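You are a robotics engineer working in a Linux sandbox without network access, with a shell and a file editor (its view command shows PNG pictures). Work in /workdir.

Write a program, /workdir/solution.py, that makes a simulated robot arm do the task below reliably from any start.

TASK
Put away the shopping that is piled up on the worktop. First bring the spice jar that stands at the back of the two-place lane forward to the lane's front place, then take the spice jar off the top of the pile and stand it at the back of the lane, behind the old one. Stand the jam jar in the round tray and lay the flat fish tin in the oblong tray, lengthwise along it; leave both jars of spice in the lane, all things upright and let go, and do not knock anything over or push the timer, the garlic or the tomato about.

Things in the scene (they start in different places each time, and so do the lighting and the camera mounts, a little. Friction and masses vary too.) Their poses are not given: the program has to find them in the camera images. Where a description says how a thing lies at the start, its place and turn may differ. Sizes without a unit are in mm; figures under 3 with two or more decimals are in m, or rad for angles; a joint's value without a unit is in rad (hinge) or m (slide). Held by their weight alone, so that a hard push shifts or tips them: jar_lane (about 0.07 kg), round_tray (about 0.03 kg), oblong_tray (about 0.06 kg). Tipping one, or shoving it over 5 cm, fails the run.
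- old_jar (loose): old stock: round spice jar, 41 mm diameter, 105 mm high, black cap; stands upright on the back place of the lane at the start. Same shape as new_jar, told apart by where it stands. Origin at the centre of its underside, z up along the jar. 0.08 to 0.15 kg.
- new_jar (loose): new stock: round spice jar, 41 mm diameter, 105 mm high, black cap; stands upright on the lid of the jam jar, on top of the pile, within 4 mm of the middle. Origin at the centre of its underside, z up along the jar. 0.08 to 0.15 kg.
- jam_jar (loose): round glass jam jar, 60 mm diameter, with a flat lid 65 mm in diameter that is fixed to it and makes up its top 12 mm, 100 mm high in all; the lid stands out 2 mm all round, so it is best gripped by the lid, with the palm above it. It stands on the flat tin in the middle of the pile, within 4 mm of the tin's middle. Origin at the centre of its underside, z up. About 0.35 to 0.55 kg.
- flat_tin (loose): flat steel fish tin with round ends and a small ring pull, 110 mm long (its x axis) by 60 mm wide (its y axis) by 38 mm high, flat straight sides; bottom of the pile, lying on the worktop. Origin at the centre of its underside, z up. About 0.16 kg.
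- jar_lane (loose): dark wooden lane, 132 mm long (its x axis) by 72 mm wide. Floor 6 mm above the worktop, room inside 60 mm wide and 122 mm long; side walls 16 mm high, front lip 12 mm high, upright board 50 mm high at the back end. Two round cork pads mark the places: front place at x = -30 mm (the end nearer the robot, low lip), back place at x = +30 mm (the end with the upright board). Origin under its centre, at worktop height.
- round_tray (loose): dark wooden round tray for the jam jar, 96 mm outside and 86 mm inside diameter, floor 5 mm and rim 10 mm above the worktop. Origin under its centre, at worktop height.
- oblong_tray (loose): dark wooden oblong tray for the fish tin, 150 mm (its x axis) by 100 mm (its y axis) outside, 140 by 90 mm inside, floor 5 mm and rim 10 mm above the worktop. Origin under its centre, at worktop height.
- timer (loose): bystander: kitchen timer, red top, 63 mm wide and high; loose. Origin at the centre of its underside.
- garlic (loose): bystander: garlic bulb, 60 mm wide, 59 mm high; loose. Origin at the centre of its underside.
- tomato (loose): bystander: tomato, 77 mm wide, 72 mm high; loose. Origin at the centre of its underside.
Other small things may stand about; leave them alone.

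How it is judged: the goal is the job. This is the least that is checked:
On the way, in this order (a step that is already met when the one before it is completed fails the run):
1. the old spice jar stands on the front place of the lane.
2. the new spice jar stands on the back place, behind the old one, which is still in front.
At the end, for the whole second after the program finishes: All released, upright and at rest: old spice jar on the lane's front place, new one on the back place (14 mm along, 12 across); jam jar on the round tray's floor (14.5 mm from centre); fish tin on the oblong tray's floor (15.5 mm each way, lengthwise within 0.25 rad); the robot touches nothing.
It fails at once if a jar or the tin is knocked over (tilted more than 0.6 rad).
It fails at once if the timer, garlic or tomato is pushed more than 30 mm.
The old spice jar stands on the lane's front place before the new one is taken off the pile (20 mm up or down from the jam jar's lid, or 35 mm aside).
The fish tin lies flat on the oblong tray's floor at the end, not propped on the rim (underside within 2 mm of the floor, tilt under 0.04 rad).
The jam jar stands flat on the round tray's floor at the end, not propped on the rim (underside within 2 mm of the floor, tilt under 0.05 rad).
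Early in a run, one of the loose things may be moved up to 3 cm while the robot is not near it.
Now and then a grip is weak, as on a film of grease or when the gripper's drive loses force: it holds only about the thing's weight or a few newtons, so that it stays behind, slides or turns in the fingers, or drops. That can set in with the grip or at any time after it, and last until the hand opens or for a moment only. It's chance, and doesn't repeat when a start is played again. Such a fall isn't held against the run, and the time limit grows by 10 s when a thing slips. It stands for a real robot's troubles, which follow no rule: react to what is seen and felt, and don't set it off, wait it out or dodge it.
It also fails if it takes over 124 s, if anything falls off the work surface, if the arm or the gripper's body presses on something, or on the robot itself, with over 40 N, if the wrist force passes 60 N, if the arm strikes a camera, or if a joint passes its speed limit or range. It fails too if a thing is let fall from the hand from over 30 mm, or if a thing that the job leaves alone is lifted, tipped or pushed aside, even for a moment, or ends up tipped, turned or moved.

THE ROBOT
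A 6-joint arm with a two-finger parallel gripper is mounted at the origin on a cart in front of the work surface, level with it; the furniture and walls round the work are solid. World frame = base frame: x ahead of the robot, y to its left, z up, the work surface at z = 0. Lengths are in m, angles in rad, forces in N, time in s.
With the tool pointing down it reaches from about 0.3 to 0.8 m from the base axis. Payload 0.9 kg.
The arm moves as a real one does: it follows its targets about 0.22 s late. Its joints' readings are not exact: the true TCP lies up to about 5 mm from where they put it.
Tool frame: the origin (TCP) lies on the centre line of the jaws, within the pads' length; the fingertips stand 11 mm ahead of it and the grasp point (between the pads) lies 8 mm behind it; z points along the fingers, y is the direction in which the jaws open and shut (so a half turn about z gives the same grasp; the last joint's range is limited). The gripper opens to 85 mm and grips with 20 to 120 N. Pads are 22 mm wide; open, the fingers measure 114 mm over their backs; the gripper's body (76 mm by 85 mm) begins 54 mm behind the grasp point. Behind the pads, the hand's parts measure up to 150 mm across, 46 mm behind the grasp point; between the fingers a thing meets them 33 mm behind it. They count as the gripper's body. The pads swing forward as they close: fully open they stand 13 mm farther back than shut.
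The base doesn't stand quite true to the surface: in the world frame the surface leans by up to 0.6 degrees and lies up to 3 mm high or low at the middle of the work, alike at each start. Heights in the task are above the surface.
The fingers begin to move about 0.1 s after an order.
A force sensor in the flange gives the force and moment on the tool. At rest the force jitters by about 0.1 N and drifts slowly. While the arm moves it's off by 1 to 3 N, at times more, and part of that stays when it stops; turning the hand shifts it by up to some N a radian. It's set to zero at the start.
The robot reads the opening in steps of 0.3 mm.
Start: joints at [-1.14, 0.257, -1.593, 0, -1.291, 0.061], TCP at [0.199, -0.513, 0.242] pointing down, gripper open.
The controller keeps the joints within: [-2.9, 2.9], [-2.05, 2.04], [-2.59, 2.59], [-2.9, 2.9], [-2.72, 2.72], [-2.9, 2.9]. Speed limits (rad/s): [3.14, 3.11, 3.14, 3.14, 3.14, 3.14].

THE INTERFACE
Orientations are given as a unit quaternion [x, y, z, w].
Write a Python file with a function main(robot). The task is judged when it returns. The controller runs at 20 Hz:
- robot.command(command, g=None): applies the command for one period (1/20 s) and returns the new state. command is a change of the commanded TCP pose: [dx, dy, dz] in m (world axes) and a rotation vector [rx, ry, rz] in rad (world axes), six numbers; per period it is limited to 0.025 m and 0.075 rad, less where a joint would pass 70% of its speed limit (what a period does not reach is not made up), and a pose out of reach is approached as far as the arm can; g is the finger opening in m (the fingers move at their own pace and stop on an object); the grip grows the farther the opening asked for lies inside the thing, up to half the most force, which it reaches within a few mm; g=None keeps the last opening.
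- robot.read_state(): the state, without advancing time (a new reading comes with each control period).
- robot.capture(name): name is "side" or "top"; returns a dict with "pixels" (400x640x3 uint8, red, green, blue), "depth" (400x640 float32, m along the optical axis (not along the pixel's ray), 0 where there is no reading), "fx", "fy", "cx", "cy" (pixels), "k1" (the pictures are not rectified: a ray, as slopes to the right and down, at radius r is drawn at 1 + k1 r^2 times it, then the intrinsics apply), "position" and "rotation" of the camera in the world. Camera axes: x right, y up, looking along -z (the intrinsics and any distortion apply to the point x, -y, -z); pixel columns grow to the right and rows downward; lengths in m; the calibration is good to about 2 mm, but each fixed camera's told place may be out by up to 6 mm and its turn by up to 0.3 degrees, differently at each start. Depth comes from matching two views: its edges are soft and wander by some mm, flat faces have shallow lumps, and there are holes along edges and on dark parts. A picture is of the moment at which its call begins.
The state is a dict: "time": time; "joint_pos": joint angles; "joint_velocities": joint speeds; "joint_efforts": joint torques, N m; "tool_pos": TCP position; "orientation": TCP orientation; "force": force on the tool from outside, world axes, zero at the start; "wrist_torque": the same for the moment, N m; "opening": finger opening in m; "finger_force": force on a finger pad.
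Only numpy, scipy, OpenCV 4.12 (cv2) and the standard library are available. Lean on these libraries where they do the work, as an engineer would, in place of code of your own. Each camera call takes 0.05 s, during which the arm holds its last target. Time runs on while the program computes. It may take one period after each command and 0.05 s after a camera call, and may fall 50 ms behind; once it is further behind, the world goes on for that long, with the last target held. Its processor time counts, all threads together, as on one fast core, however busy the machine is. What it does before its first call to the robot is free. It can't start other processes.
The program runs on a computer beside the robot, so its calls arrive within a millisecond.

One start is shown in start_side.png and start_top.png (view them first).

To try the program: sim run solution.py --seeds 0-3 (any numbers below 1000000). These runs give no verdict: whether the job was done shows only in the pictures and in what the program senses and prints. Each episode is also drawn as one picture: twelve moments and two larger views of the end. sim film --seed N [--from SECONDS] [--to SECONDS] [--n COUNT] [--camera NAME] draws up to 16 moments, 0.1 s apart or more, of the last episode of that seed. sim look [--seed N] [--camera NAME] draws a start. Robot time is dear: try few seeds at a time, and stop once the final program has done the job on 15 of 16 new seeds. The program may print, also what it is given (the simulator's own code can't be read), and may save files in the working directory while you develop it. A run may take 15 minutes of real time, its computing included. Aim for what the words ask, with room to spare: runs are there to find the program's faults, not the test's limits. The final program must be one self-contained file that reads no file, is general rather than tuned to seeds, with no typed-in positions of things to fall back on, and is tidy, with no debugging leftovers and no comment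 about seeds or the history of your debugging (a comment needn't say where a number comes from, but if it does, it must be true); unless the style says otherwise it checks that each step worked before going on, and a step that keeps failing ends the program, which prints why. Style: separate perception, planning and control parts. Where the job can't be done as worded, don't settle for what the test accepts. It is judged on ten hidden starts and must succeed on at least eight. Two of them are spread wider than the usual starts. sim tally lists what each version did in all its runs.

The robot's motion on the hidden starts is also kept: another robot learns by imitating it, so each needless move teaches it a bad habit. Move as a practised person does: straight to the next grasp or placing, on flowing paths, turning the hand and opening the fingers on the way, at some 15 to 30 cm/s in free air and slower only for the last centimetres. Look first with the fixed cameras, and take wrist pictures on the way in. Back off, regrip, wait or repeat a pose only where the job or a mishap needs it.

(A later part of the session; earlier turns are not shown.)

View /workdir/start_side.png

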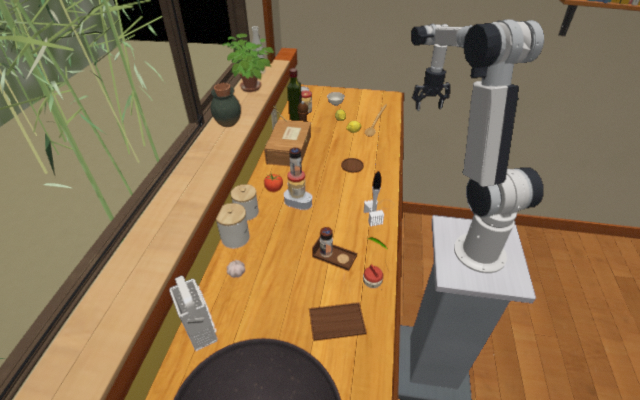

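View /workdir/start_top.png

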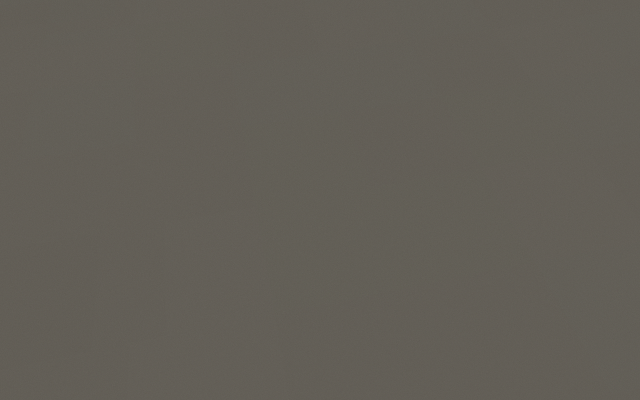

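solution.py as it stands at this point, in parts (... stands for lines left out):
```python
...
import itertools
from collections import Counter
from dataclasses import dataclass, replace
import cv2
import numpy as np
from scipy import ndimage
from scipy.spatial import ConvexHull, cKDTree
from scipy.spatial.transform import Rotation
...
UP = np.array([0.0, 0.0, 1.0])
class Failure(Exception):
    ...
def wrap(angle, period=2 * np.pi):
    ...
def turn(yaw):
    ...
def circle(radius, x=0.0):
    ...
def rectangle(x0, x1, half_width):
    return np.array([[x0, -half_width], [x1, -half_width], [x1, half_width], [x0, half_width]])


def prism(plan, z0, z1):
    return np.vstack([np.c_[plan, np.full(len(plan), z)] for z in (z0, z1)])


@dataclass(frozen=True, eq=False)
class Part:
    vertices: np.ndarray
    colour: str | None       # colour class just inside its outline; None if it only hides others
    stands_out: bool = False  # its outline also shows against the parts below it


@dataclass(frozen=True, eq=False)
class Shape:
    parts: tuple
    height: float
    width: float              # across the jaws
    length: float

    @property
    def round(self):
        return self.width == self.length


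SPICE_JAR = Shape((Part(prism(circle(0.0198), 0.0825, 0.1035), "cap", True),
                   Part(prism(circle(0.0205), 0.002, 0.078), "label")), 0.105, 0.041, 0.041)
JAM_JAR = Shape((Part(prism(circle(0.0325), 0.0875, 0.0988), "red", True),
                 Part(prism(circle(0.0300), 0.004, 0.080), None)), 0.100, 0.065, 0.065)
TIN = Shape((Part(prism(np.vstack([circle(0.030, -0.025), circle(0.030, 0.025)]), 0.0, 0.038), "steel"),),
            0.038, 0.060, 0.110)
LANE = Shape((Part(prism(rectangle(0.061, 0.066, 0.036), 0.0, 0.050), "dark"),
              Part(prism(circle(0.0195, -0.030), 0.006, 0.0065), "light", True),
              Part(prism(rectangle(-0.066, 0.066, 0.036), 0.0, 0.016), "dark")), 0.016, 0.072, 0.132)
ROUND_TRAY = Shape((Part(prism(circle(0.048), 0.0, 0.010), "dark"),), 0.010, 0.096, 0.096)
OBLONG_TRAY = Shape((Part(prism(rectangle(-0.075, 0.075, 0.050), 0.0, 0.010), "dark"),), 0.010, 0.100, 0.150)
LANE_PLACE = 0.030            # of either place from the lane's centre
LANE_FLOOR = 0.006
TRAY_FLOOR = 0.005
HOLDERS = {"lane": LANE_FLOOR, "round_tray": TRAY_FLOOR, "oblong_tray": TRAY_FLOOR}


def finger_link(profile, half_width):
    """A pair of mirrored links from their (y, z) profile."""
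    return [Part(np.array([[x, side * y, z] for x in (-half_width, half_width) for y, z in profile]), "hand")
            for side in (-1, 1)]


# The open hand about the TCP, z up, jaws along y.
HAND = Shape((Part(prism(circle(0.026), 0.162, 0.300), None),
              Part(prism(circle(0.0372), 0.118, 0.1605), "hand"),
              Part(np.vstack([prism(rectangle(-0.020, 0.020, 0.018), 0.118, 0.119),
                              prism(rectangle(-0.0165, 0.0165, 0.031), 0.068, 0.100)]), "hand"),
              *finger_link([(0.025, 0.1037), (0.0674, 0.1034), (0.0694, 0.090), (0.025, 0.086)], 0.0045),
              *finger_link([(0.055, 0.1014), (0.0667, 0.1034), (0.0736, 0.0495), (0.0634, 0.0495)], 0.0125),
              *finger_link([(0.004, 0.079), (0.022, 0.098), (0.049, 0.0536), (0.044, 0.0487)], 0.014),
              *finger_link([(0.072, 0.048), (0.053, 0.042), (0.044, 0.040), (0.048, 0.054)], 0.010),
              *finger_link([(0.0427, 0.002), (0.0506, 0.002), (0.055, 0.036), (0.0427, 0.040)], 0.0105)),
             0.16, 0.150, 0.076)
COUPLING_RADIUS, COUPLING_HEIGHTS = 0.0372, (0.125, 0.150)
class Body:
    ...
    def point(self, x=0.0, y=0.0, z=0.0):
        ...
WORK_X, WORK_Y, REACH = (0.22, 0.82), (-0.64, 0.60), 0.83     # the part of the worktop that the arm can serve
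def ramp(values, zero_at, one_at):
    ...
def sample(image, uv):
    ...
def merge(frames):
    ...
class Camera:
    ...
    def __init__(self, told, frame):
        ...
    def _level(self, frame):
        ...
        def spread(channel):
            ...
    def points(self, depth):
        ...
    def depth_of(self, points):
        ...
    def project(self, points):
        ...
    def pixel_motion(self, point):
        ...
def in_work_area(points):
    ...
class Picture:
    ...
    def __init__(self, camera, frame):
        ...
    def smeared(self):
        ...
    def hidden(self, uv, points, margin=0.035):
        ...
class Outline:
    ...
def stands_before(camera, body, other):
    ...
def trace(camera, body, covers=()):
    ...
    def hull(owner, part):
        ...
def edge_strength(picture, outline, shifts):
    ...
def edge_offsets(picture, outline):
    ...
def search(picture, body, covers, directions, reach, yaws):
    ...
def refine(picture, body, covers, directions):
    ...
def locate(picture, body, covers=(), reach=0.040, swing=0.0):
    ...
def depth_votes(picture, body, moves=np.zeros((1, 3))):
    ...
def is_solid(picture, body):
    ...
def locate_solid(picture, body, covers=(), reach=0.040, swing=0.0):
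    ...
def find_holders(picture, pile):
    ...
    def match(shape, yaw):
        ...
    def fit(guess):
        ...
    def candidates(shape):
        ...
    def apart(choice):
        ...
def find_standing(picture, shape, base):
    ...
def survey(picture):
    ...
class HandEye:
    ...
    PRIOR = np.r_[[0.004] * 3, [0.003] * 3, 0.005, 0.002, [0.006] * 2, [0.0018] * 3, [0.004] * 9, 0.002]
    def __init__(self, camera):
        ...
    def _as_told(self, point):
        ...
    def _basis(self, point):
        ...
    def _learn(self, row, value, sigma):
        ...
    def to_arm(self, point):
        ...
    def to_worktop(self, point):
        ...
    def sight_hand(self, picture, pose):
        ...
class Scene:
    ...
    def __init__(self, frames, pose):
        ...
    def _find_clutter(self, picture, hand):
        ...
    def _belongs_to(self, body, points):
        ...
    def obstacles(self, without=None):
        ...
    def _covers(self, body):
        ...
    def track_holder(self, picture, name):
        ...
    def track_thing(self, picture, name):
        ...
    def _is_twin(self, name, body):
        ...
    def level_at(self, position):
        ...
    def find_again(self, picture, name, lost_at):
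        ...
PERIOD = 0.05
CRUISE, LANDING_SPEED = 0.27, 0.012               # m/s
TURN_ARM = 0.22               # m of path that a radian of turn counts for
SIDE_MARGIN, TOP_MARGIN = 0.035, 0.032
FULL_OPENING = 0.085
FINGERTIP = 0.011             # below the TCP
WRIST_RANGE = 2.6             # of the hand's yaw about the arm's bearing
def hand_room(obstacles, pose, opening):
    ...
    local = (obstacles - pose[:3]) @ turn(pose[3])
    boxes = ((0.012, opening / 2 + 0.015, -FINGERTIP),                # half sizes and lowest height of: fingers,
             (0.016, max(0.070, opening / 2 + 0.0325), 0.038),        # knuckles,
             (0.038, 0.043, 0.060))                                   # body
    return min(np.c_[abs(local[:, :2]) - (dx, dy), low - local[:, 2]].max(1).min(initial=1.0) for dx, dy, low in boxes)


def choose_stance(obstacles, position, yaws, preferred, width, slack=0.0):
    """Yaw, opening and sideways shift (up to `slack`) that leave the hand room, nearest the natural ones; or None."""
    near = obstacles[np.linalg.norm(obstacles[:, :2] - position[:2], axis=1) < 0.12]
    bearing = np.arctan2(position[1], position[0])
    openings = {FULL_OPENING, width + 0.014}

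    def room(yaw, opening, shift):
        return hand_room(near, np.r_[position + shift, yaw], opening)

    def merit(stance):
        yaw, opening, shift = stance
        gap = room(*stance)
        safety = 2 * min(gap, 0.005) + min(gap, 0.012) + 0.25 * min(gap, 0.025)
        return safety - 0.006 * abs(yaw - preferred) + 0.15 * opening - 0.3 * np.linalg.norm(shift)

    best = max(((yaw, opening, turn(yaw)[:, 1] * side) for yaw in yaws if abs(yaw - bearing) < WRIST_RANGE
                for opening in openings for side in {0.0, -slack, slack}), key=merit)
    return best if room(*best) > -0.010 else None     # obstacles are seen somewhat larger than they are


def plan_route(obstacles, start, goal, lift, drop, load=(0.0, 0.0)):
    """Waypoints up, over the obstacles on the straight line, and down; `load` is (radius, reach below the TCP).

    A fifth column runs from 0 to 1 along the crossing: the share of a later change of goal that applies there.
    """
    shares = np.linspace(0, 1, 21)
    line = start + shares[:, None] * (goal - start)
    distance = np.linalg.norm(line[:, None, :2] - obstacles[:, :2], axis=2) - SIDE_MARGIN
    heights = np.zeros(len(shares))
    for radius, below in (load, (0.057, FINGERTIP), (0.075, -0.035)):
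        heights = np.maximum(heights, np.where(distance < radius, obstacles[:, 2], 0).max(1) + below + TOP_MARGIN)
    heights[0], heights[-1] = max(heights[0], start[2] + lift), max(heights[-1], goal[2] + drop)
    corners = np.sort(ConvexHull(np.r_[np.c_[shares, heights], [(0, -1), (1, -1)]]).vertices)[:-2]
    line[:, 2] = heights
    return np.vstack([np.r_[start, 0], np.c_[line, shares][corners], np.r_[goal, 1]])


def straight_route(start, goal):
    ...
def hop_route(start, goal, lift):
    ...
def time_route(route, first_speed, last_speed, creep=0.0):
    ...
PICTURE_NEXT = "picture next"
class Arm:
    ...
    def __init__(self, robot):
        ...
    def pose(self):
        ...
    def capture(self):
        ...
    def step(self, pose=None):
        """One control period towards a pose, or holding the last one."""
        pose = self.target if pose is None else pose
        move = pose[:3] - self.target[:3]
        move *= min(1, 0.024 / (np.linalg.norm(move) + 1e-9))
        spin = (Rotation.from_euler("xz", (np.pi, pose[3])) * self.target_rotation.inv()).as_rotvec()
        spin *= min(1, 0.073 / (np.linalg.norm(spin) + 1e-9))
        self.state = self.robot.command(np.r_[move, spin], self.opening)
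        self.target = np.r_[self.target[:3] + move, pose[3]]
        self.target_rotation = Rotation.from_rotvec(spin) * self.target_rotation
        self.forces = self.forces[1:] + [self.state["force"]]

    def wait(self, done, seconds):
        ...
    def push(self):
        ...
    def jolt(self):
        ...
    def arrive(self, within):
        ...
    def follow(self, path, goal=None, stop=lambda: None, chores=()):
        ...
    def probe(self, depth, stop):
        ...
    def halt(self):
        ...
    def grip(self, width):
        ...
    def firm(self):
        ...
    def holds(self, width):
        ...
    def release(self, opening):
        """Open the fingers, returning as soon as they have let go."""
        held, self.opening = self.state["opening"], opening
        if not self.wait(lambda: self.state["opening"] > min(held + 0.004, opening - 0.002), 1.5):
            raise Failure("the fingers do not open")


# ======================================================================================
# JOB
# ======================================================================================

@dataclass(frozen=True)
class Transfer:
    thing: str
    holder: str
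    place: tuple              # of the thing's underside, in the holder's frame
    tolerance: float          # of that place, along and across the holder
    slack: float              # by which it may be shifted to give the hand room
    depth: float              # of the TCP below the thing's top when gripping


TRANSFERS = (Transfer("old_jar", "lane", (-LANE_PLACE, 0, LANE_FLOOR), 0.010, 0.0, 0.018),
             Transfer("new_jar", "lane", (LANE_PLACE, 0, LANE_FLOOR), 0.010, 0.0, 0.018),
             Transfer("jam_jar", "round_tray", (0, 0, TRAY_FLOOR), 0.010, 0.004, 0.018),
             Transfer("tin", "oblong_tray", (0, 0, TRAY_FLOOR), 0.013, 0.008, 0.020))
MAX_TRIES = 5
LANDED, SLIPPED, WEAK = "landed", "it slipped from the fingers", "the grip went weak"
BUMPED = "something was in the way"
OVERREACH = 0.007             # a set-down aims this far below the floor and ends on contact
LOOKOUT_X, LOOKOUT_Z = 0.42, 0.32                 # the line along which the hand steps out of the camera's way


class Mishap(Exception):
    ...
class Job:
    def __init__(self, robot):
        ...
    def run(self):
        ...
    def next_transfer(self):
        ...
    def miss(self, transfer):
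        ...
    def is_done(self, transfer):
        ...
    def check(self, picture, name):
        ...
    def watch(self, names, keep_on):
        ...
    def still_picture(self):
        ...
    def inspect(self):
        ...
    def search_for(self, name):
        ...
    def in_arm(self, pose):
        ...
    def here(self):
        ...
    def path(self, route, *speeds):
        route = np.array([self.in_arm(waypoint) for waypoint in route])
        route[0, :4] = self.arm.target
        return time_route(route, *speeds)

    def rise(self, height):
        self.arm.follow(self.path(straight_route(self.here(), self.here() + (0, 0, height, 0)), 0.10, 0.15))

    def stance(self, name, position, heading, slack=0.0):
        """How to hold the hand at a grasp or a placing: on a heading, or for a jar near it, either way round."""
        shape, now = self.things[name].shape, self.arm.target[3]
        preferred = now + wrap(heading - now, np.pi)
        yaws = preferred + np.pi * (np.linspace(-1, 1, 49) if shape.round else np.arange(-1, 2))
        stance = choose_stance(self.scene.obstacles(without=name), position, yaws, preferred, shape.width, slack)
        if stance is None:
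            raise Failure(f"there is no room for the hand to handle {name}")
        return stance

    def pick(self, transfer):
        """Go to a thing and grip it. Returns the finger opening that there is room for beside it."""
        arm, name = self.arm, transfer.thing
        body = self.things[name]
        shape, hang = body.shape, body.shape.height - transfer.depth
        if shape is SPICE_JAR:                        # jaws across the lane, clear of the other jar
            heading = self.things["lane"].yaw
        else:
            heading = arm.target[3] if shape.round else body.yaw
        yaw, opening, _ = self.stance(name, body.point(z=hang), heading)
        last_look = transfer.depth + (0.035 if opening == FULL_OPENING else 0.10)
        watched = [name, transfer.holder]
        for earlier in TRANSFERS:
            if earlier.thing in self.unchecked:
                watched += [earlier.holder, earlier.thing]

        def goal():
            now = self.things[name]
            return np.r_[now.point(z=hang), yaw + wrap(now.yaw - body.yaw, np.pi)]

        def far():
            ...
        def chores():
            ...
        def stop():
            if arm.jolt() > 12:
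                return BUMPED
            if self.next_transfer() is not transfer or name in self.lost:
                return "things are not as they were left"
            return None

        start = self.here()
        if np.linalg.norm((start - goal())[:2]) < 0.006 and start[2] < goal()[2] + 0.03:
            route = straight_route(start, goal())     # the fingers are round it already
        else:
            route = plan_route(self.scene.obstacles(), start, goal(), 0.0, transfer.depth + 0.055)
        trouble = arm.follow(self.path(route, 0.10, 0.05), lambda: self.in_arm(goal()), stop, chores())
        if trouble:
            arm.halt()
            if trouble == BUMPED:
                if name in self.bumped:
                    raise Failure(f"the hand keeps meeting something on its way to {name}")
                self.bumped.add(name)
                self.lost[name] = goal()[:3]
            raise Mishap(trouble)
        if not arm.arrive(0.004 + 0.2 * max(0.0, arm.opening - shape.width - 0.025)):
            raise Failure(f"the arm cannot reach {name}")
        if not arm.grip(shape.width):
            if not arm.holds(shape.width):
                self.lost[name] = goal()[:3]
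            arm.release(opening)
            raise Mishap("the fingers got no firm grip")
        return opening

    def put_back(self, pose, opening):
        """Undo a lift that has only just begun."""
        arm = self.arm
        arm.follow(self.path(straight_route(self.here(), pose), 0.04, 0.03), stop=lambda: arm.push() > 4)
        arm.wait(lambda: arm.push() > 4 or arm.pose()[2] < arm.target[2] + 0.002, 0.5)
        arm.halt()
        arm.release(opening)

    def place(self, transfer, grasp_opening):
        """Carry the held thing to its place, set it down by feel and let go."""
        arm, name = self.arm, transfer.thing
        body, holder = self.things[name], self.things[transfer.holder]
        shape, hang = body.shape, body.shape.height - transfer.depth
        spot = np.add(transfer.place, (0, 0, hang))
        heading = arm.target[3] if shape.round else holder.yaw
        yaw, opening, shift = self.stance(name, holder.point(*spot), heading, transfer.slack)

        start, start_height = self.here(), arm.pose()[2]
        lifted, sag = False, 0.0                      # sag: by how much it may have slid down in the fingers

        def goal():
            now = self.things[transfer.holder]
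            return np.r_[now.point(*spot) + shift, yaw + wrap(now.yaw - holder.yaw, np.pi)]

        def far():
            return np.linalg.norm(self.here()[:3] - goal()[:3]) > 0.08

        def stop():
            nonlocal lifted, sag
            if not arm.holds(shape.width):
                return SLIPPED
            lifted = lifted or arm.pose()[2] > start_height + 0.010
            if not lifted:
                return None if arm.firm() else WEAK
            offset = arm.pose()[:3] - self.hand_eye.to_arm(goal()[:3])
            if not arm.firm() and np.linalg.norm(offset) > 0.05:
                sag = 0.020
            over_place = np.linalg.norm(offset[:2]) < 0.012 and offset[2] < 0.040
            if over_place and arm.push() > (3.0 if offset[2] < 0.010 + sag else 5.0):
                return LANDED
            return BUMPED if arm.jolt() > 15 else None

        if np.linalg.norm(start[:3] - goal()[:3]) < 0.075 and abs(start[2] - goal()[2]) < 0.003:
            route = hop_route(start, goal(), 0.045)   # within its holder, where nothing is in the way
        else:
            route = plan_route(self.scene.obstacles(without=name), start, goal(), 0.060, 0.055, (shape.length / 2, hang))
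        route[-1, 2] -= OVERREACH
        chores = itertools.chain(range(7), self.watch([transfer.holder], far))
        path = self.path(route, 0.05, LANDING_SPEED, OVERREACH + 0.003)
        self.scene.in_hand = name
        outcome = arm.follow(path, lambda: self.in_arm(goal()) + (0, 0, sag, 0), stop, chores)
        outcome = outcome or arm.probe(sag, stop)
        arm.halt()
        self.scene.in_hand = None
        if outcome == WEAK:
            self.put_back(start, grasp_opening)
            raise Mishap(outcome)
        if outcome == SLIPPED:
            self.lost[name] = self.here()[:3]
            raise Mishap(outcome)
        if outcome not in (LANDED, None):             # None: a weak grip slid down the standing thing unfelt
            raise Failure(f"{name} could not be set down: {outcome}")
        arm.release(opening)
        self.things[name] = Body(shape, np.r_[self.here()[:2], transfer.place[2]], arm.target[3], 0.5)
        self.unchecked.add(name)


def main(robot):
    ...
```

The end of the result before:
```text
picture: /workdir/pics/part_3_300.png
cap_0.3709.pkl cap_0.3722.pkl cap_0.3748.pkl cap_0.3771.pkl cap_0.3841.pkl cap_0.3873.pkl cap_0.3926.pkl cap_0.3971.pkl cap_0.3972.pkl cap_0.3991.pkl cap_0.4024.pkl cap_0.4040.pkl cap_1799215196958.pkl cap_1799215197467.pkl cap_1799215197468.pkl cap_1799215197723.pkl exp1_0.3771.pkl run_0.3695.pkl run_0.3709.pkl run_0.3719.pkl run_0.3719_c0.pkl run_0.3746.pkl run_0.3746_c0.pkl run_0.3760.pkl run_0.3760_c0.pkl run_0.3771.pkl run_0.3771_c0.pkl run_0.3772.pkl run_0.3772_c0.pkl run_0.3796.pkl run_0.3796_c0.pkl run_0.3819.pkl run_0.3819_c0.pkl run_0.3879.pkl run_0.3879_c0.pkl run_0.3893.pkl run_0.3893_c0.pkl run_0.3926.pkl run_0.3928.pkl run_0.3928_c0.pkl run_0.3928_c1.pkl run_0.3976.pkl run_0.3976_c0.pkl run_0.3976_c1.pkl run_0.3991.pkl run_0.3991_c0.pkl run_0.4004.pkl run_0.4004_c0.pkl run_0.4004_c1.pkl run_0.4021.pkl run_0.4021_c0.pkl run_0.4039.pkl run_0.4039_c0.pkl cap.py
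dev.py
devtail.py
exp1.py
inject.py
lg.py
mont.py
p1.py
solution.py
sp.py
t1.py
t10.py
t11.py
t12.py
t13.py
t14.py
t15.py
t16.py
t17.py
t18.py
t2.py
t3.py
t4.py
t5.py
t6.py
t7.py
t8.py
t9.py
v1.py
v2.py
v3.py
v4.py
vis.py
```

```bash
cd /workdir; cat sp.py | head -40; cat t18.py | head -30; ls d | wc -l
```

```text
import pickle,sys,numpy as np,cv2
ims=[]
for k in sys.argv[1:]:
    log=pickle.load(open('d/run_%s.pkl'%k,'rb'))[0]
    t=np.array([s['time'] for c,g,s in log]);p=np.array([s['tool_pos'] for c,g,s in log]);v=np.linalg.norm(np.diff(p,axis=0),axis=1)/np.diff(t)
    im=np.full((330,1800,3),255,np.uint8)
    for y in (0,.1,.2,.3):cv2.line(im,(0,int(320-y*1000)),(1800,int(320-y*1000)),(200,200,200))
    for y,c in((np.r_[0,v],(0,0,255)),(p[:,2],(255,0,0)),(np.array([s['opening'] for c,g,s in log]),(0,150,0))):cv2.polylines(im,[np.c_[t*50,320-y*1000].astype(np.int32)],False,c)
    ims.append(im)
cv2.imwrite('pics/b.png',np.vstack(ims))
# replay every stored picture against the true resting places; report any wrong belief
from solution import *
import pickle,glob,os
rng=np.random.default_rng(0);N=0
for f in sorted(glob.glob('d/run_*_c0.pkl')):
    k=f[:-7];fs=[g for g in sorted(glob.glob(k+'_c*.pkl')) if abs(os.path.getmtime(g)-os.path.getmtime(f))<30];caps=sum((pickle.load(open(g,'rb')) for g in fs),[])
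    log,_,ev=pickle.load(open(k+'.pkl','rb'))
    S=Scene([c for s,c in caps[:3]],np.array([.1987,-.5126,.2417,-1.2]));T0=dict(S.things)
    for s,c in caps[3:]:S.hand_eye.sight_hand(Picture(S.camera,c),np.r_[s['tool_pos'],np.arctan2(*Rotation.from_quat(s['orientation']).as_matrix()[1::-1,0])]) if s['opening']>.084 else 0
    rel=[log[i][2] for i in range(1,len(log)) if log[i][1]-log[i-1][1]>.02 and log[i][2]['finger_force']>30]
    gr=[log[i][2]['time'] for i in range(1,len(log)) if log[i][2]['finger_force']>30 and log[i-1][2]['finger_force']<=30 and log[i-3][2]['finger_force']<1]
    if len(rel)!=4 or len(gr)!=4: continue
    out=[]
    for s,c in caps[3:]:
        p=Picture(S.camera,c);T=dict(T0);names=[]
        for i,(t,r,g) in enumerate(zip(TRANSFERS,rel,gr)):
            if s['time']>r['time']:
                T[t.thing]=Body(T0[t.thing].shape,np.r_[S.hand_eye.to_worktop(r['tool_pos'])[:2],t.place[2]],np.arctan2(*Rotation.from_quat(r['orientation']).as_matrix()[1::-1,0]),.5);names.append(t.thing)
            elif s['time']<g and (i==0 or s['time']>rel[i-1]['time']): names.append(t.thing)
        for n in names:
            S.things.update(T);r=S.track_thing(p,n);b=S.things[n];e=np.linalg.norm(b.position-T[n].position)*1e3;N+=1
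            if r=='gone' or e>6 or (n=='tin' and abs(wrap(b.yaw-T[n].yaw,np.pi))>.1): out.append('%.1f %s %s %.0f s%.2f'%(s['time'],n,r,e,b.support))
    print(k[6:],out)
print(N)
53
```

```bash
cd /workdir; cat > t19.py <<'E'
from solution import *
import pickle,glob
for f in sorted(glob.glob('d/run_*_c0.pkl')+glob.glob('d/cap_0*.pkl')):
    caps=pickle.load(open(f,'rb'))
    try: fr=[c for s,c in caps[:3]]
    except Exception as e:
        fr=caps if isinstance(caps,list) else None
        if fr is None or not isinstance(fr[0],dict): print(f,type(caps),list(caps)[:4] if isinstance(caps,dict) else [type(c) for c in caps][:3]);continue
    S=Scene(fr[:3],np.array([.1987,-.5126,.2417,-1.2]));T=S.things
    d=(T['round_tray'].position-T['tin'].position)@turn(T['tin'].yaw)
    e=(T['round_tray'].position-T['oblong_tray'].position)@turn(T['oblong_tray'].yaw)
    l=(T['lane'].position-T['tin'].position)@turn(T['tin'].yaw)
    l2=(T['lane'].position-T['oblong_tray'].position)@turn(T['oblong_tray'].yaw)
    print(f,'tray from tin',np.round(d[:2]*1e3),'%.0f'%(1e3*np.linalg.norm(d)),'from oblong',np.round(e[:2]*1e3),'lane',np.round(l[:2]*1e3),np.round(l2[:2]*1e3))
E
python3 t19.py
```

```text
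d/cap_0.3709.pkl <class 'dict'> ['s', 'side', 'more']
d/cap_0.3722.pkl <class 'dict'> ['s', 'side', 'more']
d/cap_0.3748.pkl <class 'dict'> ['s', 'side', 'more']
d/cap_0.3771.pkl <class 'dict'> ['s', 'side', 'more']
d/cap_0.3841.pkl <class 'dict'> ['s', 'side', 'more']
d/cap_0.3873.pkl <class 'dict'> ['s', 'side', 'more']
d/cap_0.3926.pkl <class 'dict'> ['s', 'side', 'more']
d/cap_0.3971.pkl <class 'dict'> ['s', 'side', 'more']
d/cap_0.3972.pkl <class 'dict'> ['s', 'side', 'more']
d/cap_0.3991.pkl <class 'dict'> ['s', 'side', 'more']
d/cap_0.4024.pkl <class 'dict'> ['s', 'side', 'more']
d/cap_0.4040.pkl <class 'dict'> ['s', 'side', 'more']
d/run_0.3719_c0.pkl tray from tin [ 427. -579.] 719 from oblong [-179. -260.] lane [ 139. -141.] [-67. 252.]
d/run_0.3746_c0.pkl tray from tin [-330. -122.] 352 from oblong [-170. -155.] lane [245. 297.] [-188.  556.]
d/run_0.3760_c0.pkl tray from tin [-32. 632.] 632 from oblong [-273.  407.] lane [107. 513.] [-101.  347.]
d/run_0.3771_c0.pkl tray from tin [ 201. -109.] 229 from oblong [184. 234.] lane [-14. 181.] [ 65. 575.]
d/run_0.3772_c0.pkl tray from tin [  82. -231.] 245 from oblong [ 47. 276.] lane [-77. 278.] [-56. 800.]
d/run_0.3796_c0.pkl tray from tin [199.  -1.] 199 from oblong [ 104. -456.] lane [ 299. -202.] [  26. -667.]
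d/run_0.3819_c0.pkl tray from tin [-419. -160.] 448 from oblong [  98. -667.] lane [-270. -218.] [ 205. -548.]
d/run_0.3879_c0.pkl tray from tin [ 112. -204.] 233 from oblong [-150.  150.] lane [ 310. -723.] [ -63. -398.]
d/run_0.3893_c0.pkl tray from tin [-344. -699.] 779 from oblong [ -64. -635.] lane [  -3. -397.] [ 121. -218.]
d/run_0.3928_c0.pkl tray from tin [-12. 114.] 115 from oblong [-26. 262.] lane [ 81. 308.] [-88. 469.]
d/run_0.3976_c0.pkl tray from tin [432. 322.] 539 from oblong [ 49. 164.] lane [513. 595.] [ -4. 444.]
d/run_0.3991_c0.pkl tray from tin [-145. -163.] 218 from oblong [  14. -381.] lane [  97. -237.] [  39. -632.]
d/run_0.4004_c0.pkl tray from tin [   8. -449.] 449 from oblong [250. -73.] lane [-246. -709.] [  67. -387.]
d/run_0.4021_c0.pkl tray from tin [-622.   71.] 626 from oblong [-107.  351.] lane [  21. -276.] [ -21. -375.]
d/run_0.4039_c0.pkl tray from tin [-514.   54.] 517 from oblong [-263. -782.] lane [-114.  -64.] [  25. -480.]
```

```bash
cd /workdir; cp solution.py keep_before_crowd.py; cat > ed.py <<'E'
s=open('solution.py').read()
def rep(a,b):
    global s
    assert s.count(a)==1,a
    s=s.replace(a,b)
i=s.index('def choose_stance(');j=s.index('def plan_route(')
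s=s[:i]+'''@dataclass(frozen=True, eq=False)
class Stance:
    yaw: float
    opening: float
    shift: np.ndarray         # of the hand from the natural place, in its own frame
    room: float


def choose_stance(obstacles, position, yaws, preferred, width, shifts):
    """The stance that leaves the hand room and is nearest the preferred yaw and the first of the shifts; or None."""
    near = obstacles[np.linalg.norm(obstacles[:, :2] - position[:2], axis=1) < 0.14]
    bearing = np.arctan2(position[1], position[0])

    def merit(stance):
        safety = 2 * min(stance.room, 0.005) + min(stance.room, 0.012) + 0.25 * min(stance.room, 0.025)
        return (safety - 0.006 * abs(stance.yaw - preferred) + 0.15 * stance.opening
                - 0.3 * np.linalg.norm(stance.shift - shifts[0]))

    best = max((Stance(yaw, opening, shift, hand_room(near, np.r_[position + turn(yaw) @ shift, yaw], opening))
                for yaw in yaws if abs(yaw - bearing) < WRIST_RANGE
                for opening in (FULL_OPENING, width + 0.014) for shift in np.array(shifts)), key=merit)
    return best if best.room > -0.010 else None       # obstacles are seen somewhat larger than they are


def give_way(position, shape, later):
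    """The shift that takes a thing set down at `position` out of the hand's span round a later grasp."""
    apart = (position - later) * (1, 1, 0)
    distance = np.linalg.norm(apart)
    return apart / distance * max(0.0, (shape.width + HAND.width) / 2 + 0.005 - distance)


def limit(vector, length):
    return vector * min(1.0, length / (np.linalg.norm(vector) + 1e-9))


'''+s[j:]
rep('''        move = pose[:3] - self.target[:3]
        move *= min(1, 0.024 / (np.linalg.norm(move) + 1e-9))
        spin = (Rotation.from_euler("xz", (np.pi, pose[3])) * self.target_rotation.inv()).as_rotvec()
        spin *= min(1, 0.073 / (np.linalg.norm(spin) + 1e-9))
''','''        move = limit(pose[:3] - self.target[:3], 0.024)
        spin = limit((Rotation.from_euler("xz", (np.pi, pose[3])) * self.target_rotation.inv()).as_rotvec(), 0.073)
''')
rep('(0, 0, TRAY_FLOOR), 0.010, 0.004, 0.018)','(0, 0, TRAY_FLOOR), 0.012, 0.007, 0.018)')
rep('''MAX_TRIES = 5
''','''TIN_GRIPS = (0.0, -0.010, 0.010, -0.020, 0.020)   # places along its straight sides
MAX_TRIES = 5
''')
rep('def stance(self, name, position, heading, slack=0.0):','def stance(self, name, position, heading, shifts):')
rep('preferred, shape.width, slack)','preferred, shape.width, shifts)')
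rep('Returns the finger opening that there is room for beside it."""','Returns the stance in which it was gripped."""')
rep('''        yaw, opening, _ = self.stance(name, body.point(z=hang), heading)
        last_look''','''        grips = [(along, 0.0, 0.0) for along in (TIN_GRIPS if shape is TIN else [0.0])]
        stance = self.stance(name, body.point(z=hang), heading, grips)
        opening = stance.opening
        last_look''')
rep('''            return np.r_[now.point(z=hang), yaw + wrap(now.yaw - body.yaw, np.pi)]
''','''            yaw = stance.yaw + wrap(now.yaw - body.yaw, np.pi)
            return np.r_[now.point(z=hang) + turn(yaw) @ stance.shift, yaw]
''')
rep('''        trouble = arm.follow(self.path(route, 0.10, 0.05), lambda: self.in_arm(goal()), stop, chores())
''','''        path = self.path(route, 0.10, 0.05, 0.070 if stance.room < 0.002 else 0.0)     # gently into a tight spot
        trouble = arm.follow(path, lambda: self.in_arm(goal()), stop, chores())
''')
rep('''        return opening

    def put_back''','''        return stance

    def put_back''')
rep('def place(self, transfer, grasp_opening):','def place(self, transfer, grasp):')
rep('''        yaw, opening, shift = self.stance(name, holder.point(*spot), heading, transfer.slack)
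''','''        shifts = [grasp.shift + (0, side, 0) for side in sorted({0.0, -transfer.slack, transfer.slack}, key=abs)]
        stance = self.stance(name, holder.point(*spot), heading, shifts)
''')
rep('''            return np.r_[now.point(*spot) + shift, yaw + wrap(now.yaw - holder.yaw, np.pi)]
''','''            yaw = stance.yaw + wrap(now.yaw - holder.yaw, np.pi)
            aside = turn(yaw) @ (stance.shift - grasp.shift)
            if shape is JAM_JAR:
                aside = limit(aside + give_way(now.position, shape, self.things["tin"].position), transfer.slack)
            return np.r_[now.point(*spot) + aside + turn(yaw) @ grasp.shift, yaw]
''')
rep('''            route = plan_route(self.scene.obstacles(without=name), start, goal(), 0.060, 0.055, (shape.length / 2, hang))
''','''            load = (shape.length / 2 + abs(grasp.shift[0]), hang)
            route = plan_route(self.scene.obstacles(without=name), start, goal(), 0.060, 0.055, load)
''')
rep('self.put_back(start, grasp_opening)','self.put_back(start, grasp.opening)')
rep('''        arm.release(opening)
        self.things[name] = Body(shape, np.r_[self.here()[:2], transfer.place[2]], arm.target[3], 0.5)
''','''        arm.release(stance.opening)
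        middle = self.here()[:3] - turn(arm.target[3]) @ grasp.shift
        self.things[name] = Body(shape, np.r_[middle[:2], transfer.place[2]], arm.target[3], 0.5)
''')
open('solution.py','w').write(s)
E
python3 ed.py; cat > t20.py <<'E'
from solution import *
import time
tin=Body(TIN,np.array([.6,0,0.]),0.)
for D in (88,92,98,105,115):
  out=[]
  for a in (0,5,10,20,30,40):
    p=tin.position+D*1e-3*np.array([np.sin(np.radians(a)),np.cos(np.radians(a)),0])+(0,0,.005)
    p=p+limit(give_way(p,JAM_JAR,tin.position),.007)
    ob=np.vstack([q.vertices+p for q in JAM_JAR.parts])
    s=choose_stance(ob,tin.point(z=.018),np.pi*np.arange(-1,2),0,.06,[(x,0.,0.) for x in TIN_GRIPS])
    out.append(None if s is None else '%d: room %.0f al %.0f op %.0f'%(a,s.room*1e3,s.shift[0]*1e3,s.opening*1e3))
  print(D,out)
E
python3 t20.py; awk 'length>125' solution.py
```

```text
88 ['0: room -5 al -20 op 74', '5: room -2 al -20 op 74', '10: room 1 al -20 op 74', '20: room 6 al -20 op 85', '30: room 12 al -20 op 85', '40: room 16 al -20 op 85']
92 ['0: room -4 al 0 op 74', '5: room 0 al -20 op 74', '10: room 3 al -20 op 74', '20: room 11 al -20 op 74', '30: room 11 al -10 op 85', '40: room 13 al -10 op 85']
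98 ['0: room 2 al 0 op 74', '5: room 5 al -20 op 74', '10: room 6 al -20 op 74', '20: room 11 al -20 op 85', '30: room 15 al -10 op 85', '40: room 11 al 0 op 85']
105 ['0: room 9 al 0 op 74', '5: room 9 al 0 op 74', '10: room 8 al 0 op 74', '20: room 12 al -10 op 74', '30: room 13 al 0 op 74', '40: room 16 al 0 op 85']
115 ['0: room 12 al 0 op 74', '5: room 12 al 0 op 74', '10: room 11 al 0 op 74', '20: room 11 al 0 op 74', '30: room 12 al 0 op 85', '40: room 18 al 0 op 85']
```

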